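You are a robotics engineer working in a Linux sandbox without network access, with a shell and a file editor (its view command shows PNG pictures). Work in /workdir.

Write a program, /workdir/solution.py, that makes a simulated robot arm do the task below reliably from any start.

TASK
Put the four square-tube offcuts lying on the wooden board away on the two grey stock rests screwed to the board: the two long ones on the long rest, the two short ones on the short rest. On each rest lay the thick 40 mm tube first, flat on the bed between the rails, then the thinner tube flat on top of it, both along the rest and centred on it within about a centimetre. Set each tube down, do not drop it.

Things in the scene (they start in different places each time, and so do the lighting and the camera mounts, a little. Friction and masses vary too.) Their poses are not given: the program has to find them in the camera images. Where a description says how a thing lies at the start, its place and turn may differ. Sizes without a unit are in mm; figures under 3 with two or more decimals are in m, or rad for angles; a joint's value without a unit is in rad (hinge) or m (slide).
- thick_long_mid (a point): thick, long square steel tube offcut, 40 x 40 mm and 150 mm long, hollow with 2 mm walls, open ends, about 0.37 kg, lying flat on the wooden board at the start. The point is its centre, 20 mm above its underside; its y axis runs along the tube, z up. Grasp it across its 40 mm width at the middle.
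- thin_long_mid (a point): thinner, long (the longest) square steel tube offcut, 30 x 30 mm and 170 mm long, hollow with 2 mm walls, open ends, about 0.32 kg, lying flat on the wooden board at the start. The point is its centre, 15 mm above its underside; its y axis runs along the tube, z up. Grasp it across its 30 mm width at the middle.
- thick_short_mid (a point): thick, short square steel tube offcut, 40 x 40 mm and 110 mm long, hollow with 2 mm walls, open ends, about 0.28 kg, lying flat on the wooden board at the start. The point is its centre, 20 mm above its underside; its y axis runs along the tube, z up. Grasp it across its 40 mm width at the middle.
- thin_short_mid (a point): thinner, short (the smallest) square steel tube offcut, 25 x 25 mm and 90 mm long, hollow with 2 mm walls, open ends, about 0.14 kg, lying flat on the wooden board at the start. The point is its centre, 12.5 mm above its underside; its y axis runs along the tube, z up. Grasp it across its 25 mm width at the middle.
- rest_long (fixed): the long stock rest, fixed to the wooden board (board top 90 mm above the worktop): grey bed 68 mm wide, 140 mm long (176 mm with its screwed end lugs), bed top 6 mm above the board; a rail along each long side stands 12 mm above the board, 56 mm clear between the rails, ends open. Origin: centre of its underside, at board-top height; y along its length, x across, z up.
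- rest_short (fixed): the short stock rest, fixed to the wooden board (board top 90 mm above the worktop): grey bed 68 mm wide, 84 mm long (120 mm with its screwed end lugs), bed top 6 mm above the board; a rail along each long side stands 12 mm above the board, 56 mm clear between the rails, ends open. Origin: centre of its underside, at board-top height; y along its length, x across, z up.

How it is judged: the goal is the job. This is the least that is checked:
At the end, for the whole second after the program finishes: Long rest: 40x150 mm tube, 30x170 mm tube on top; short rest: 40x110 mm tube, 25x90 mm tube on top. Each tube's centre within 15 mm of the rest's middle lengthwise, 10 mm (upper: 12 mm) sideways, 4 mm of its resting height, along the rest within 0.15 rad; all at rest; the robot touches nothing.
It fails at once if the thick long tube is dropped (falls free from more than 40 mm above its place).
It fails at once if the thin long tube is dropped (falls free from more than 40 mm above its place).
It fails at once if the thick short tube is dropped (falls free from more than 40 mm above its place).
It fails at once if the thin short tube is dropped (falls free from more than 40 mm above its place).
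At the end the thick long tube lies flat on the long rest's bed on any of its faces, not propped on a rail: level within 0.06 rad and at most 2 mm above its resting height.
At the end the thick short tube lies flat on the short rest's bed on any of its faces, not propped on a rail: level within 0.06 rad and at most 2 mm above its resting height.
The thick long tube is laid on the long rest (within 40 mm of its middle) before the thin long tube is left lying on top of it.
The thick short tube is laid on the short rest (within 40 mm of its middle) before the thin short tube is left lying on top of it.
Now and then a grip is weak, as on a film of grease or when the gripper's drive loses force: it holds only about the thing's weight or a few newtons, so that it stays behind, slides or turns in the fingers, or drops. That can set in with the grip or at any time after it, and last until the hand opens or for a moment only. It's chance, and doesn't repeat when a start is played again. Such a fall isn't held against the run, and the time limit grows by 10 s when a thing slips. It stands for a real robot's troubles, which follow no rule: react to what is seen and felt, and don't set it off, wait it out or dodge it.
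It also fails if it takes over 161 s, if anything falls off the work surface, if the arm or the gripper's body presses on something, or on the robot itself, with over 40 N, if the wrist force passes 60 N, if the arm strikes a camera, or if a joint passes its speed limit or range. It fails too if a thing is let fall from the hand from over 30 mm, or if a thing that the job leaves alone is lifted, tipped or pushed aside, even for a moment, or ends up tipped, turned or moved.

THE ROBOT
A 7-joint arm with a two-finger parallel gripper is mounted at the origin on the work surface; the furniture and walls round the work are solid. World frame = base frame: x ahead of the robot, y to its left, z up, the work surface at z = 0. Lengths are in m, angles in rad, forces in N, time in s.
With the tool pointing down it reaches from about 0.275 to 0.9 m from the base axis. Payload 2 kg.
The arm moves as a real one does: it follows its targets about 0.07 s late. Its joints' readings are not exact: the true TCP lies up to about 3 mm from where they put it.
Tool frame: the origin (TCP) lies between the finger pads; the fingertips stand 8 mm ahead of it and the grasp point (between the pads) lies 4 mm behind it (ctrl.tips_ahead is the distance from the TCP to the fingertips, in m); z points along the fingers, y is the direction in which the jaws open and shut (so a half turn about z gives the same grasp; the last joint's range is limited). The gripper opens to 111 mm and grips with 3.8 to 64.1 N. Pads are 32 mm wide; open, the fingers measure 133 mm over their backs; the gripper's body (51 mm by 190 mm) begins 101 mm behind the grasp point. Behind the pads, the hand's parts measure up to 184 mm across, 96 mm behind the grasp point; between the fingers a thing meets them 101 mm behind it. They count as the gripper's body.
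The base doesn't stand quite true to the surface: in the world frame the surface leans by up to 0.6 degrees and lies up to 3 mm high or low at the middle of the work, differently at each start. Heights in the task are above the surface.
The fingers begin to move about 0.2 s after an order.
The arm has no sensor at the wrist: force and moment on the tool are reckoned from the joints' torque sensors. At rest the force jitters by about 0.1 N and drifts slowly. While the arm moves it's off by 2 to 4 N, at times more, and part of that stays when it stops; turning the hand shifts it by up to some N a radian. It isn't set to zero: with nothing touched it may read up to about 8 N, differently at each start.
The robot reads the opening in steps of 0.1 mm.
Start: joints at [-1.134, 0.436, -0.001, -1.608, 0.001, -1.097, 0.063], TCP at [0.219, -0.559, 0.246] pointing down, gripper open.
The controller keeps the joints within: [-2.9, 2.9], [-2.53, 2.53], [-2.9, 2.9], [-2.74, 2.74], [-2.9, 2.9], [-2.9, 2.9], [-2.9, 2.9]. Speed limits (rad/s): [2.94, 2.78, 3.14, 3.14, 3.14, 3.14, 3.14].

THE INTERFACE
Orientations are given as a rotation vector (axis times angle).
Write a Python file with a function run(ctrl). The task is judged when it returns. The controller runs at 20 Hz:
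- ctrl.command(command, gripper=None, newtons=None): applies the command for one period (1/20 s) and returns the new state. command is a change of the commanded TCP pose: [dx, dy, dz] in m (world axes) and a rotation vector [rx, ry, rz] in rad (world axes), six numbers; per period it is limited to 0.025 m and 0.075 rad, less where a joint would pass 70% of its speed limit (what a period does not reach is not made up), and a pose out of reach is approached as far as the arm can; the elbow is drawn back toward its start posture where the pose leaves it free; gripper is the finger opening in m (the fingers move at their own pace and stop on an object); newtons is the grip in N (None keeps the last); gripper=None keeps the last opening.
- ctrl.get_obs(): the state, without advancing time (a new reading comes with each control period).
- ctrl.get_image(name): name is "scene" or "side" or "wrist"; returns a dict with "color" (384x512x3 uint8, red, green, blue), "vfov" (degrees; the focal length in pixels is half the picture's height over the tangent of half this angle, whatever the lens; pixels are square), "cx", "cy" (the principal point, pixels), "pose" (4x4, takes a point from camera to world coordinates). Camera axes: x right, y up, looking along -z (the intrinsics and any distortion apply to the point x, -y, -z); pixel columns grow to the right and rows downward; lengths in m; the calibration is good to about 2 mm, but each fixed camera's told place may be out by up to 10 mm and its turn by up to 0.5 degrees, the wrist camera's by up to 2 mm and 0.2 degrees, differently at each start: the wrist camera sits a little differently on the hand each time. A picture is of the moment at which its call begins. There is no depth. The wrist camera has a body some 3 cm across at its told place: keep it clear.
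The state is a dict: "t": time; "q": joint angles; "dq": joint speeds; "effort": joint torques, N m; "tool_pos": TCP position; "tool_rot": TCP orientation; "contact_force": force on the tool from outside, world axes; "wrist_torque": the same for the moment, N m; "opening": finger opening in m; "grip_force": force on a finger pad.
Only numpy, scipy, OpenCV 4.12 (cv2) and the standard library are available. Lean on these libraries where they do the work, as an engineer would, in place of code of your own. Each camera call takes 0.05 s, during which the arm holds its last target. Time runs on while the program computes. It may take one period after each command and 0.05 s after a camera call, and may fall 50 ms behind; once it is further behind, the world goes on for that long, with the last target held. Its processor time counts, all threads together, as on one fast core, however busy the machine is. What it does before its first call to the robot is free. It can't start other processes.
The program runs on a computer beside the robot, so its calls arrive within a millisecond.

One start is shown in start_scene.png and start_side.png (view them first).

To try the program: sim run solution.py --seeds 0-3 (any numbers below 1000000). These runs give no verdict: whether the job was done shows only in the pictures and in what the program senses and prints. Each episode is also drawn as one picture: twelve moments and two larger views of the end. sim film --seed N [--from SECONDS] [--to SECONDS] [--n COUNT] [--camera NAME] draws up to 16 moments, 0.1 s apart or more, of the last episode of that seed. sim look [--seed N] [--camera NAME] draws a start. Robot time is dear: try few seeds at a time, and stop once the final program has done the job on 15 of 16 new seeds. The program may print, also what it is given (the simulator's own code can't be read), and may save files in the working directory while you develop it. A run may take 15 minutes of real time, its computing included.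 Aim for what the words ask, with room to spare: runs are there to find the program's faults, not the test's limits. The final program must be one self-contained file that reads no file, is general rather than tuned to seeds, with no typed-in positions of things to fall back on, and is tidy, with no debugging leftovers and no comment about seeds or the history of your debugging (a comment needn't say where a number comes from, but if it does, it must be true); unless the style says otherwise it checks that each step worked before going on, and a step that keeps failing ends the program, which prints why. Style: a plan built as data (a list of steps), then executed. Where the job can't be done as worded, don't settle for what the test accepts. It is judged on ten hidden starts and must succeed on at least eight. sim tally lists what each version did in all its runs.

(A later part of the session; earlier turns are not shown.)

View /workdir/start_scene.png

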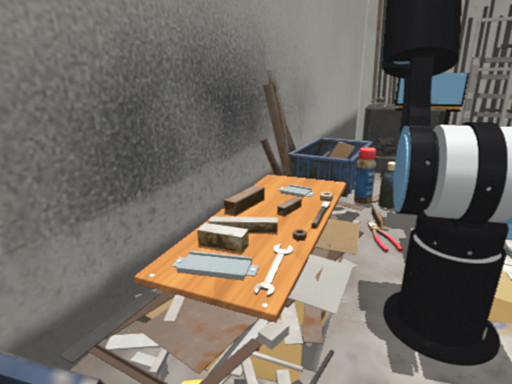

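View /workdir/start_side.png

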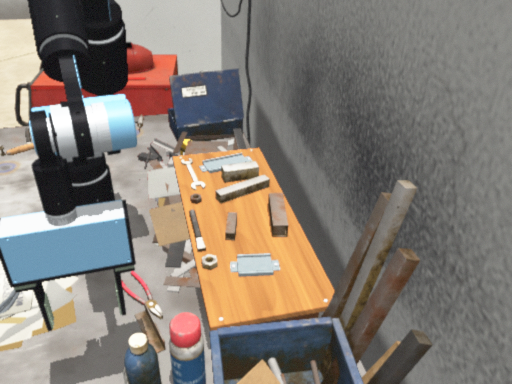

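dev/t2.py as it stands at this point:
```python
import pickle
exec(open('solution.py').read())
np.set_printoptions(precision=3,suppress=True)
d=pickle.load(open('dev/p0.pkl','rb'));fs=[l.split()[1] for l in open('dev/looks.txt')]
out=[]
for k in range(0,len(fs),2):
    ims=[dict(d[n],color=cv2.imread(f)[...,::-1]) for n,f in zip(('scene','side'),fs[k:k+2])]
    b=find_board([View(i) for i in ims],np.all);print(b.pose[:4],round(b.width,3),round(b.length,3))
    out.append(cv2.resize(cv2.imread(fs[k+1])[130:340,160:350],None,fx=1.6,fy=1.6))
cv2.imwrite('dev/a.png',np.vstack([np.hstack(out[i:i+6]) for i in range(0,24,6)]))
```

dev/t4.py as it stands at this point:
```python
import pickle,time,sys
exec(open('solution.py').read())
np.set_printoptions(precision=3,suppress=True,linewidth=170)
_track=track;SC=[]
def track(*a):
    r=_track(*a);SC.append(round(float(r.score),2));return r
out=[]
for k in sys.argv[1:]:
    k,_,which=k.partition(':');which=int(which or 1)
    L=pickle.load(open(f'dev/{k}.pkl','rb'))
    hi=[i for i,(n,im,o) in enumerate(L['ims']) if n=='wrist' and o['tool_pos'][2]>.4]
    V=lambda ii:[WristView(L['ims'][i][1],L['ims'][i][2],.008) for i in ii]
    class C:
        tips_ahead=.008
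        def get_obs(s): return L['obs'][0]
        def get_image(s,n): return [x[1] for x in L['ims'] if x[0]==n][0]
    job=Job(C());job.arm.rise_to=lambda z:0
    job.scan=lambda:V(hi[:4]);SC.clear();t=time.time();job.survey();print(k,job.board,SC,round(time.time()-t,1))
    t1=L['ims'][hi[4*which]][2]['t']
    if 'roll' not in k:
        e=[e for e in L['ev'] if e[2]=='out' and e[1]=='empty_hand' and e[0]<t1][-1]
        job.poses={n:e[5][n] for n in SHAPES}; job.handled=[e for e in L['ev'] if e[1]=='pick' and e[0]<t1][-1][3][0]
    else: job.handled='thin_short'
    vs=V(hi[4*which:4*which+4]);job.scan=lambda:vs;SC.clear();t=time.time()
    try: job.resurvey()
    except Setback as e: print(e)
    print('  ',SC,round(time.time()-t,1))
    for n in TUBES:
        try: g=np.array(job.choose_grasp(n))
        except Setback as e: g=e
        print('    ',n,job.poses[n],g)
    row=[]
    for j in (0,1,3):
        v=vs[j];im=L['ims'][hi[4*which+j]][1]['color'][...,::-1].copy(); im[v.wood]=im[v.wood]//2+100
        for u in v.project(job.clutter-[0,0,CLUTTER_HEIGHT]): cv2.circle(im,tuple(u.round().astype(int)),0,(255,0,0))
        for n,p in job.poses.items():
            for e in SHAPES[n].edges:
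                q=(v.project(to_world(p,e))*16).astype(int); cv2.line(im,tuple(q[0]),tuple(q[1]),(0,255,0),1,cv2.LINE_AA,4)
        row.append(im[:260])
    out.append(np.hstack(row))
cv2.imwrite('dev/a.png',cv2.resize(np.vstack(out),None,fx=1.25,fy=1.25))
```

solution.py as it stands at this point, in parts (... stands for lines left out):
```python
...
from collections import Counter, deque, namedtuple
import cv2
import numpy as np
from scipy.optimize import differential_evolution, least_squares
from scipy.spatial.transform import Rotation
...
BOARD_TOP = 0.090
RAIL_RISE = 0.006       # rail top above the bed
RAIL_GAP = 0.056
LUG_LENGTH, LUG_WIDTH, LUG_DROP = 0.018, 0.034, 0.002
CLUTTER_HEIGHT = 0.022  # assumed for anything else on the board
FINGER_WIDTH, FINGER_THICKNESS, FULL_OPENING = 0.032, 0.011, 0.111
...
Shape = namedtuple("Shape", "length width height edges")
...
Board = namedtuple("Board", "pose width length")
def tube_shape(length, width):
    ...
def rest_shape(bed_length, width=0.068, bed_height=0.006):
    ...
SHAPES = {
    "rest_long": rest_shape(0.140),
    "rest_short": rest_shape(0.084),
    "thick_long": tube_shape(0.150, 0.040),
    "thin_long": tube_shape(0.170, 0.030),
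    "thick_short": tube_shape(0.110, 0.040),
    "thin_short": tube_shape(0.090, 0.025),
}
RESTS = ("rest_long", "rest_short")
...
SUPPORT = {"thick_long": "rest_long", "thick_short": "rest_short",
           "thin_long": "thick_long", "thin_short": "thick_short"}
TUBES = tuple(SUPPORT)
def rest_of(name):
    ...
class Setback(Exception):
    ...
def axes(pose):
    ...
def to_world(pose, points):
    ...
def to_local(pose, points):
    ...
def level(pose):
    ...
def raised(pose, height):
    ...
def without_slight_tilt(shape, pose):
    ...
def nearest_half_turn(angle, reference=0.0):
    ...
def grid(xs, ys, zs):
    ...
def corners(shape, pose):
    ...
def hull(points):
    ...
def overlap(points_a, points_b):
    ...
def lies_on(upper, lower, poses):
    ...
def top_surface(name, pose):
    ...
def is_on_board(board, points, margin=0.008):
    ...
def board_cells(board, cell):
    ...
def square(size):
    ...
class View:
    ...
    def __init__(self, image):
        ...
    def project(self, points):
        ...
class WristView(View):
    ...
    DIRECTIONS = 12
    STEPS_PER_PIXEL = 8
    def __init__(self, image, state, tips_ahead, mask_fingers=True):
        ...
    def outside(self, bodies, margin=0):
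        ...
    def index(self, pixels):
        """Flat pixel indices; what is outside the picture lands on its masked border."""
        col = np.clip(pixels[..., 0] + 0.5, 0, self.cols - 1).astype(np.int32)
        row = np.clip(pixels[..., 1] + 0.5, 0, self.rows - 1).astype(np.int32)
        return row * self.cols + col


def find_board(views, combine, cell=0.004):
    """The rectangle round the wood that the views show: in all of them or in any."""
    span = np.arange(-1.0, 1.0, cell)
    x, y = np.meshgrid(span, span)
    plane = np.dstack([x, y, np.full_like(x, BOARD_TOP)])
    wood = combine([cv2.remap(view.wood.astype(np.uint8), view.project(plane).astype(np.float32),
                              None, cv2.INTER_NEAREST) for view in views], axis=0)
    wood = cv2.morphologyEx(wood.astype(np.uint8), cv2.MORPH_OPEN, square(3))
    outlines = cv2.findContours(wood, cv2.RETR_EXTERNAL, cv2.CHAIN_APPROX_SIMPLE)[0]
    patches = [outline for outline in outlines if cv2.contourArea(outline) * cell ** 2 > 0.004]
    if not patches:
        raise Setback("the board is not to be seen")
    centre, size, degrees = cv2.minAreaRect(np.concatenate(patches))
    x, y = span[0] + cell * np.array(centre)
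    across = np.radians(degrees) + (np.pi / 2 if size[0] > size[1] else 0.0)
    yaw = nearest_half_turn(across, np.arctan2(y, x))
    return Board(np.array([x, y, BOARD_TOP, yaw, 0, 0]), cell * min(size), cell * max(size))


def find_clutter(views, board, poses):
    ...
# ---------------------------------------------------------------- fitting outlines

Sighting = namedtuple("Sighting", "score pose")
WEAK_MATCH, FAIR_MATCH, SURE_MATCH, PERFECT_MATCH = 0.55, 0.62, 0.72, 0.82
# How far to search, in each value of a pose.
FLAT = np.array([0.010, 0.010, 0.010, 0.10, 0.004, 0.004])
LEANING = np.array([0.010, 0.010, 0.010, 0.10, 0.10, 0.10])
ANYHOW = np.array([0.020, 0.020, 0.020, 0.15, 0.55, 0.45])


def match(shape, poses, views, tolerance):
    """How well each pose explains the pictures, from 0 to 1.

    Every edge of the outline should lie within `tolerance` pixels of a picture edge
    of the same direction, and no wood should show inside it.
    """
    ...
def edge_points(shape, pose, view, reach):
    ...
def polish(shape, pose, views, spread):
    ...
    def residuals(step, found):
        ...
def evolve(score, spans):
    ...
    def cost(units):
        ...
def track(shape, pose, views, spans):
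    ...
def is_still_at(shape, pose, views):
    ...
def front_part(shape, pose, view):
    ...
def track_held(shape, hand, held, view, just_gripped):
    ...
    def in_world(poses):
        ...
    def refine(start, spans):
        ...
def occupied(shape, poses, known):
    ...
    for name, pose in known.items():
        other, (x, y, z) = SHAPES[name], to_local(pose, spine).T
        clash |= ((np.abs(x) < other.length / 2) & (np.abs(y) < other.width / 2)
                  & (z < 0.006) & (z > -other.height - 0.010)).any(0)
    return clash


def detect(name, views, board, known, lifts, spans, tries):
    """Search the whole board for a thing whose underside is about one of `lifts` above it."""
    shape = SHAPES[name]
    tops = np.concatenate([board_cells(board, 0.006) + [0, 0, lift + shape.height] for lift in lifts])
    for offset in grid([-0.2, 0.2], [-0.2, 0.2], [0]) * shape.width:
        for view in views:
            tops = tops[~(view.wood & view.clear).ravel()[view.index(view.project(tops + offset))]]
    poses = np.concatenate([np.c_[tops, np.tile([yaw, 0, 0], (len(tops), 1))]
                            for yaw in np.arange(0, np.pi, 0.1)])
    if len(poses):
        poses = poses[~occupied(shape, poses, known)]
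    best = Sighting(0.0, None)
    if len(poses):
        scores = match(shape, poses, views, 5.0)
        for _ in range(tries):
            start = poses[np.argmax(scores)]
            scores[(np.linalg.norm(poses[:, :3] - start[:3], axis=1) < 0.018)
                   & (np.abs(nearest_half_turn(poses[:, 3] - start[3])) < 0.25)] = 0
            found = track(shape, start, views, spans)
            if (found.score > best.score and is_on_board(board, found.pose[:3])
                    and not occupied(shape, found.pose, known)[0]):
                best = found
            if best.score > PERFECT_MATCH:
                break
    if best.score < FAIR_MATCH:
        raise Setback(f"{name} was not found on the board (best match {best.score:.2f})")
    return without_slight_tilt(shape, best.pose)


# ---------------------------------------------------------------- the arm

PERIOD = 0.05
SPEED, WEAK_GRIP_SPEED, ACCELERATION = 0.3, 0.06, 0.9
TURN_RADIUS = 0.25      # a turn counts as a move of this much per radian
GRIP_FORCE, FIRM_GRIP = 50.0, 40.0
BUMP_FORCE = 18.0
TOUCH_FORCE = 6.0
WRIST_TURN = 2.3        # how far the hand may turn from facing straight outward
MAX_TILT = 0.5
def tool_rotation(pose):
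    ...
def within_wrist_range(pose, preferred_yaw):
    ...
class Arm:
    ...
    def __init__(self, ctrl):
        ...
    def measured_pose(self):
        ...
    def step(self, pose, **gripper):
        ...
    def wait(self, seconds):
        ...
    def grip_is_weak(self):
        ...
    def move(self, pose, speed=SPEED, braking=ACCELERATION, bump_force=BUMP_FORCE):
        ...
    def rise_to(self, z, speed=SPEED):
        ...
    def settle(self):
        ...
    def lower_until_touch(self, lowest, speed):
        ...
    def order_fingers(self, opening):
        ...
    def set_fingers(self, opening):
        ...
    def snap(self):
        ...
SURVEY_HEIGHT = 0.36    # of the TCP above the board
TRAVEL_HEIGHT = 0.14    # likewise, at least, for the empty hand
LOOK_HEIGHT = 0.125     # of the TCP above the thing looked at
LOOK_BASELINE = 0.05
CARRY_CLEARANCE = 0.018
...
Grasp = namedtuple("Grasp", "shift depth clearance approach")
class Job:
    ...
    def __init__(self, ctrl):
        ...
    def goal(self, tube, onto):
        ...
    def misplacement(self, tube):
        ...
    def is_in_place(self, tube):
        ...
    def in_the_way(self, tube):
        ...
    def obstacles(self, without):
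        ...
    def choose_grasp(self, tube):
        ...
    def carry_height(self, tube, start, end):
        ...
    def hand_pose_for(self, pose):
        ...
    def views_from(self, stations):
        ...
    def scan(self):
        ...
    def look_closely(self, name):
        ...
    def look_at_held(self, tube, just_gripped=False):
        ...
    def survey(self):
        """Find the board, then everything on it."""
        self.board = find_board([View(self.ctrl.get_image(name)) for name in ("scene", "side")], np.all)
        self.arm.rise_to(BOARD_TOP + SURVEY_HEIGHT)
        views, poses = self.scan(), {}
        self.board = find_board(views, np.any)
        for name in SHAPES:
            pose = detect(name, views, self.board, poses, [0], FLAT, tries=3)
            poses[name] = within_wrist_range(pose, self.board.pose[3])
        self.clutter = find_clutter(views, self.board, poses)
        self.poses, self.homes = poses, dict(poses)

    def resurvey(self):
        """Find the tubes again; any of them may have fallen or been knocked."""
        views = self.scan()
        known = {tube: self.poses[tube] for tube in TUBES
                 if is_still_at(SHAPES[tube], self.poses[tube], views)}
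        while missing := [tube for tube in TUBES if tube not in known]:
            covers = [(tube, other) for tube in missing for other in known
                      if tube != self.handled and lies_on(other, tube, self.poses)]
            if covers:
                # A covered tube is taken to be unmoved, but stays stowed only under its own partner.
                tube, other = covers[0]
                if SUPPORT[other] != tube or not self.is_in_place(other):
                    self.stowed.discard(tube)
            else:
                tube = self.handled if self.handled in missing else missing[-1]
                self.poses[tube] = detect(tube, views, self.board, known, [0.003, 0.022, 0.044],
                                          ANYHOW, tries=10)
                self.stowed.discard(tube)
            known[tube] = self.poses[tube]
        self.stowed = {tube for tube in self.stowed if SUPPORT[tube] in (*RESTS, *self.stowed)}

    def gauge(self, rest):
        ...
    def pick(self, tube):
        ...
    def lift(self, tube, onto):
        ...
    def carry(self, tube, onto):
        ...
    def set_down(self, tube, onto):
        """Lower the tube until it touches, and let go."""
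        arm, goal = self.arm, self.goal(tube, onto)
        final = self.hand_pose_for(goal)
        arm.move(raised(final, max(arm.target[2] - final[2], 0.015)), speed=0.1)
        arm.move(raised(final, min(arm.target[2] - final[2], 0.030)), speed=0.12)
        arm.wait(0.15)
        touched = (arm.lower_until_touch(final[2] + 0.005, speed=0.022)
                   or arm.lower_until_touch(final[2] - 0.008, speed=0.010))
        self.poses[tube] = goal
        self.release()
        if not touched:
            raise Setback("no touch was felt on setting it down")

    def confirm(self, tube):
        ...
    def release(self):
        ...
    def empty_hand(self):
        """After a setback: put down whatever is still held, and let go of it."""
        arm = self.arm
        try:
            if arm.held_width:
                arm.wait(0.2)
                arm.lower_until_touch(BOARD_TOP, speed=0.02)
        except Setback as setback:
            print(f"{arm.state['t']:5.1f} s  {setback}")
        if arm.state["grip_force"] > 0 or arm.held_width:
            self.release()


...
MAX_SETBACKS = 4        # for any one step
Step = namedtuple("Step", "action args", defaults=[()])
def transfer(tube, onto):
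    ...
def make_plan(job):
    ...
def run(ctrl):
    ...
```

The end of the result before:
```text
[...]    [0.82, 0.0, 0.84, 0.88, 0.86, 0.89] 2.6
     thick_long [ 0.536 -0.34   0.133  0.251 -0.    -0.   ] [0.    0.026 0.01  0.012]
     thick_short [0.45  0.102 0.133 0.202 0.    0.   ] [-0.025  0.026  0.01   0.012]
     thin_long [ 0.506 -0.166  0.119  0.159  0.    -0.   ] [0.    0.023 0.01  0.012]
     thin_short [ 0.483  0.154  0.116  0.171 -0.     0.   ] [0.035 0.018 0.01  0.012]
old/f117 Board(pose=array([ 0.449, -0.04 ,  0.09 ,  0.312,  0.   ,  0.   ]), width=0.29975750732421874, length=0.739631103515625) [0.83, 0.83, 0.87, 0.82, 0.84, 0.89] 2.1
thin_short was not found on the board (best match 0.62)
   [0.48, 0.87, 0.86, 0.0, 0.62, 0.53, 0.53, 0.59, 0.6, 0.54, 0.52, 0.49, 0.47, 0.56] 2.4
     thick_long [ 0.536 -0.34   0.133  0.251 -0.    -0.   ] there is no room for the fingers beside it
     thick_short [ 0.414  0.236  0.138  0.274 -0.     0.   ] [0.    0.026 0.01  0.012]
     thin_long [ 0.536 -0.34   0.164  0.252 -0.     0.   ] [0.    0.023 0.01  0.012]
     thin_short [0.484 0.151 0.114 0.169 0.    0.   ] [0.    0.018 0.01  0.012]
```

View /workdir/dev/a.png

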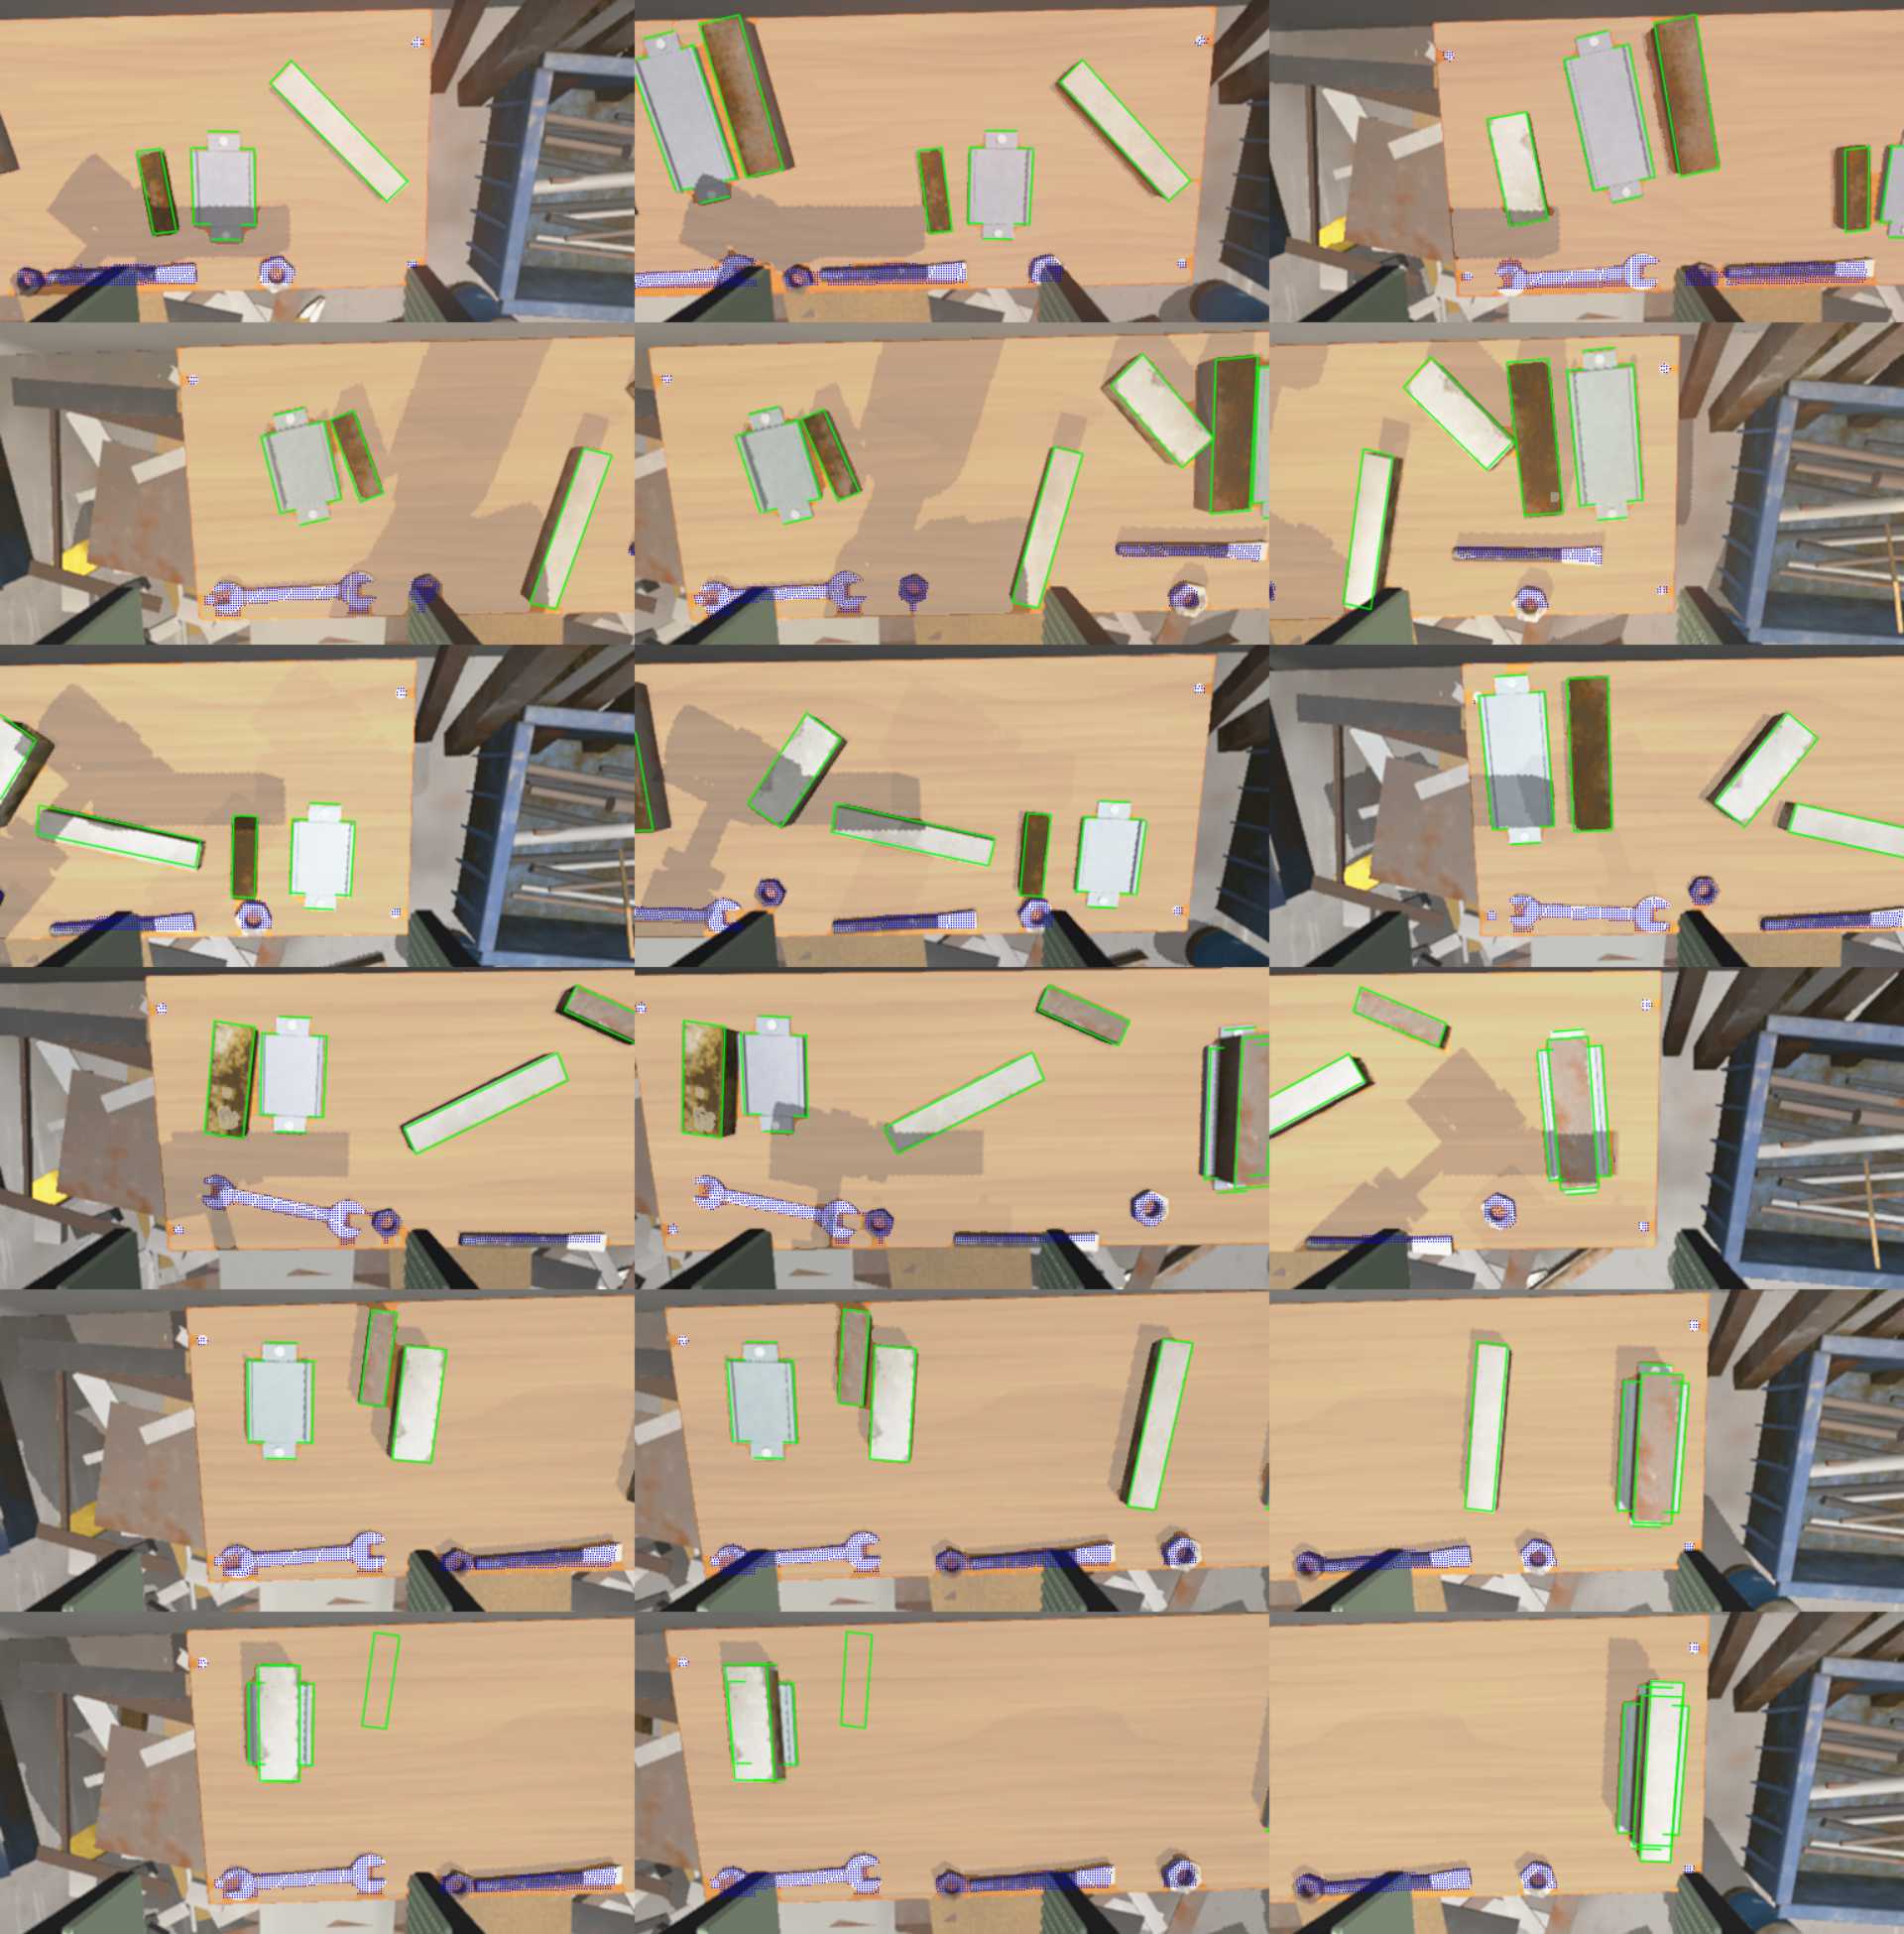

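```bash
cd /workdir; python3 - <<'E'
s=open('solution.py').read()
def rep(a,b):
    global s
    assert s.count(a)==1,a
    s=s.replace(a,b)
a=s.index("def find_board");b=s.index("    x, y = span[0] + cell")
s=s[:a]+'''def find_board(views, cell=0.004):
    """The rectangle round the largest patch of wood that the views show between them."""
    span = np.arange(-1.0, 1.0, cell)
    x, y = np.meshgrid(span, span)
    plane = np.dstack([x, y, np.full_like(x, BOARD_TOP)])
    wood = np.max([cv2.remap(view.wood.astype(np.uint8), view.project(plane).astype(np.float32),
                             None, cv2.INTER_NEAREST) for view in views], axis=0)
    wood = cv2.morphologyEx(wood, cv2.MORPH_OPEN, square(3))
    outlines = cv2.findContours(wood, cv2.RETR_EXTERNAL, cv2.CHAIN_APPROX_SIMPLE)[0]
    largest = max(outlines, key=cv2.contourArea, default=None)
    if largest is None or cv2.contourArea(largest) * cell ** 2 < 0.05:
        raise Setback("the board is not to be seen")
    centre, size, degrees = cv2.minAreaRect(largest)
'''+s[b:]
rep('"side")], np.all)','"side")])'); rep("find_board(views, np.any)","find_board(views)")
a=s.index("def detect");b=s.index("# ---------------------------------------------------------------- the arm")
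s=s[:a]+'''def on_metal(points, views):
    """For each point, whether no picture shows wood there."""
    return ~np.any([(view.wood & view.clear).ravel()[view.index(view.project(points))]
                    for view in views], axis=0)


def detect(name, views, board, known, fallen_near=None):
    """Find a thing: lying flat anywhere on the board, or lying anyhow near a point."""
    shape, cells = SHAPES[name], board_cells(board, 0.006)
    lifts, spans, tries = [0], FLAT, 4
    if fallen_near is not None:
        cells = cells[np.linalg.norm((cells - fallen_near)[:, :2], axis=1) < FALL_RANGE]
        lifts, spans, tries = [0.003, 0.022, 0.044], ANYHOW, 12
    tops = np.concatenate([cells + [0, 0, lift + shape.height] for lift in lifts])
    tops = tops[on_metal(tops, views)]
    poses = np.concatenate([np.c_[tops, np.tile([yaw, 0, 0], (len(tops), 1))]
                            for yaw in np.arange(0, np.pi, 0.1)])
    inner = to_world(poses, grid([-0.3, 0.3], [-0.15, 0.15], [0]) * shape[:3])
    poses = poses[(on_metal(inner, views).sum(1) >= 3) & ~occupied(shape, poses, known)]
    scores, best = match(shape, poses, views, 5.0), Sighting(0.0, None)
    for _ in range(min(tries, len(poses))):
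        start = poses[np.argmax(scores)]
        scores[(np.linalg.norm(poses[:, :3] - start[:3], axis=1) < 0.018)
               & (np.abs(nearest_half_turn(poses[:, 3] - start[3])) < 0.25)] = 0
        found = track(shape, start, views, spans)
        if (found.score > best.score and is_on_board(board, found.pose[:3])
                and corners(shape, found.pose)[:, 2].min() > BOARD_TOP - 0.015
                and not occupied(shape, found.pose, known)[0]):
            best = found
        if best.score > PERFECT_MATCH:
            break
    if best.score < FAIR_MATCH:
        raise Setback(f"{name} was not found on the board (best match {best.score:.2f})")
    return without_slight_tilt(shape, best.pose)


'''+s[b:]
rep("ANYHOW = np.array([0.020, 0.020, 0.020, 0.15, 0.55, 0.45])\n","ANYHOW = np.array([0.020, 0.020, 0.020, 0.15, 0.55, 0.45])\nFALL_RANGE = 0.18       # how far from where it was lost a tube is looked for\n")
rep("detect(name, views, self.board, poses, [0], FLAT, tries=3)","detect(name, views, self.board, poses)")
rep('''detect(tube, views, self.board, known, [0.003, 0.022, 0.044],
                                          ANYHOW, tries=10)''','''detect(tube, views, self.board, known, fallen_near=self.poses[tube][:3])''')
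rep('''        self.poses[tube] = goal
        self.release()
''','''        self.poses[tube], self.held = goal, None
        self.release()
''')
rep('''        arm = self.arm
        try:
            if arm.held_width:''','''        arm = self.arm
        if self.held is not None:
            self.poses[self.handled] = np.r_[to_world(arm.target, self.held[:3])[:2],
                                             self.poses[self.handled][2], arm.target[3], 0, 0]
            self.held = None
        try:
            if arm.held_width:''')
open('solution.py','w').write(s)
s=open('dev/t4.py').read()
s=s.replace("SC.append(round(float(r.score),2))","SC.append(round(float(r.score),2));(r.score>.58 and a[3] is ANYHOW) and print('        ',round(r.score,2),r.pose)")
s=s.replace("    else: job.handled='thin_short'","        job.poses[job.handled]=np.r_[[o for o in L['obs'] if o['t']<=e[0]][-1]['tool_pos'][:2],job.poses[job.handled][2:]]\n    else:\n        job.handled='thin_short'\n        for n in ('thin_short','thick_long'): job.poses[n][:2]=job.poses[rest_of(n)][:2]")
s=s.replace("time.time","time.process_time")
open('dev/t4.py','w').write(s)
E
sed -i 's/,np.all)/)/' dev/t2.py; python3 dev/t2.py | awk '{printf "%s | ", $0; if(NR%3==0)print ""}'; OMP_NUM_THREADS=1 python3 dev/t4.py old/roll0 old/roll1 old/roll2 old/f120 old/f117 old/f117:3 | grep -v "^     th"
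```

```text
[ 0.449 -0.06   0.09   0.303] 0.334 0.85 | [ 0.414 -0.07   0.09   0.231] 0.378 0.777 | [ 0.393 -0.085  0.09   0.245] 0.365 0.78 | 
[ 0.407 -0.039  0.09   0.264] 0.381 0.813 | [ 0.414 -0.031  0.09   0.268] 0.316 0.803 | [ 0.42  -0.051  0.09   0.261] 0.322 0.757 | 
[ 0.422 -0.017  0.09   0.282] 0.318 0.809 | [ 0.429 -0.046  0.09   0.294] 0.322 0.785 | [ 0.435 -0.06   0.09   0.264] 0.313 0.791 | 
[ 0.416 -0.045  0.09   0.241] 0.33 0.791 | [ 0.418 -0.073  0.09   0.227] 0.368 0.771 | [ 0.41  -0.039  0.09   0.28 ] 0.298 0.859 | 
[ 0.413 -0.047  0.09   0.205] 0.375 0.796 | [ 0.423 -0.076  0.09   0.236] 0.332 0.766 | [ 0.445 -0.071  0.09   0.248] 0.32 0.773 | 
[ 0.425 -0.031  0.09   0.266] 0.361 0.798 | [ 0.432 -0.025  0.09   0.259] 0.315 0.791 | [ 0.414 -0.051  0.09   0.225] 0.349 0.758 | 
[ 0.419 -0.026  0.09   0.262] 0.331 0.826 | [ 0.419 -0.038  0.09   0.227] 0.36 0.801 | [ 0.401 -0.02   0.09   0.294] 0.315 0.857 | 
[ 0.426 -0.072  0.09   0.255] 0.324 0.789 | [ 0.418 -0.035  0.09   0.287] 0.326 0.795 | [ 0.423 -0.061  0.09   0.271] 0.318 0.761 | 
old/roll0 Board(pose=array([ 0.447, -0.038,  0.09 ,  0.308,  0.   ,  0.   ]), width=0.3014710388183594, length=0.7405099487304687) [0.85, 0.78, 0.78, 0.52, 0.3, 0.87, 0.88, 0.86, 0.85] 3.8
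         0.69 [ 0.439 -0.12   0.109  0.414  0.013  0.028]
         0.6 [ 0.322 -0.066  0.115  1.932  0.112  0.348]
         0.61 [ 0.321 -0.066  0.114  1.933  0.12   0.344]
         0.8 [ 0.476  0.088  0.127  0.506 -0.002  0.027]
         0.79 [ 0.475  0.09   0.128  0.507  0.004 -0.031]
         0.6 [ 0.518  0.113  0.126  0.483 -0.052 -0.02 ]
         0.79 [ 0.477  0.087  0.127  0.508 -0.015 -0.176]
         0.59 [ 0.527  0.118  0.123  0.497  0.049 -0.006]
         0.58 [0.528 0.117 0.128 0.458 0.289 0.08 ]
         0.82 [ 0.476  0.089  0.128  0.498  0.03  -0.012]
   [0.08, 0.83, 0.87, 0.16, 0.69, 0.56, 0.6, 0.49, 0.57, 0.54, 0.48, 0.61, 0.57, 0.56, 0.51, 0.44, 0.8, 0.79, 0.6, 0.79, 0.59, 0.58, 0.82, 0.44, 0.57, 0.43, 0.55, 0.47] 5.6
old/roll1 Board(pose=array([ 0.447, -0.04 ,  0.09 ,  0.315,  0.   ,  0.   ]), width=0.3031587524414063, length=0.7418998413085938) [0.77, 0.52, 0.67, 0.58, 0.81, 0.79, 0.6, 0.35, 0.85, 0.85, 0.82, 0.77, 0.43, 0.34, 0.44] 3.8
         0.8 [ 0.424  0.148  0.111  0.663 -0.027  0.024]
         0.8 [ 0.424  0.148  0.111  0.664 -0.023  0.024]
         0.8 [ 0.424  0.148  0.111  0.662 -0.028  0.024]
         0.64 [ 0.422  0.147  0.128  0.693 -0.339 -0.324]
         0.81 [ 0.424  0.148  0.111  0.662 -0.023  0.03 ]
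         0.83 [ 0.561 -0.159  0.133  1.072 -0.013 -0.026]
         0.82 [ 0.56  -0.237  0.129  0.382 -0.004  0.002]
   [0.27, 0.62, 0.86, 0.33, 0.8, 0.8, 0.8, 0.47, 0.54, 0.64, 0.81, 0.49, 0.48, 0.43, 0.39, 0.51, 0.83, 0.82] 4.4
old/roll2 Board(pose=array([ 0.446, -0.04 ,  0.09 ,  0.314,  0.   ,  0.   ]), width=0.30140908813476563, length=0.7398971557617188) [0.83, 0.78, 0.75, 0.21, 0.23, 0.83, 0.75, 0.45, 0.41, 0.42, 0.83, 0.84] 4.3
         0.76 [ 0.452 -0.234  0.109  0.242  0.021 -0.015]
         0.77 [ 0.451 -0.235  0.109  0.237  0.023 -0.023]
         0.77 [ 0.424  0.203  0.121  0.341 -0.015  0.028]
         0.77 [ 0.424  0.203  0.122  0.34  -0.015  0.029]
         0.66 [ 0.424  0.204  0.122  0.394 -0.02  -0.185]
   [0.42, 0.85, 0.76, 0.28, 0.76, 0.52, 0.77, 0.36, 0.46, 0.5, 0.51, 0.49, 0.44, 0.39, 0.48, 0.37, 0.77, 0.77, 0.54, 0.53, 0.32, 0.5, 0.47, 0.48, 0.44, 0.51, 0.52, 0.66] 6.2
old/f120 Board(pose=array([ 0.449, -0.039,  0.09 ,  0.311,  0.   ,  0.   ]), width=0.2996245422363281, length=0.7383297729492188) [0.84, 0.86, 0.88, 0.84, 0.86, 0.84] 2.7
         0.69 [ 0.403  0.241  0.13   0.126 -0.052 -0.008]
         0.59 [ 0.404  0.235  0.129  0.283 -0.104  0.069]
         0.71 [0.403 0.243 0.124 0.16  0.007 0.032]
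   [0.83, 0.51, 0.84, 0.84, 0.69, 0.54, 0.59, 0.54, 0.71, 0.46, 0.51, 0.41, 0.57, 0.47, 0.44, 0.4] 2.7
old/f117 Board(pose=array([ 0.449, -0.04 ,  0.09 ,  0.312,  0.   ,  0.   ]), width=0.29975750732421874, length=0.739631103515625) [0.83, 0.83, 0.87, 0.82, 0.84, 0.89] 2.9
         0.86 [0.45  0.102 0.133 0.202 0.005 0.028]
         0.89 [ 0.483  0.154  0.116  0.171 -0.018  0.013]
   [0.82, 0.08, 0.84, 0.88, 0.86, 0.89] 1.2
old/f117 Board(pose=array([ 0.449, -0.04 ,  0.09 ,  0.312,  0.   ,  0.   ]), width=0.29975750732421874, length=0.739631103515625) [0.83, 0.83, 0.87, 0.82, 0.84, 0.89] 2.8
thin_short was not found on the board (best match 0.57)
   [0.48, 0.87, 0.86, 0.23, 0.53, 0.57, 0.34, 0.53, 0.57, 0.46, 0.56, 0.47, 0.4, 0.39, 0.44, 0.35] 2.7
```

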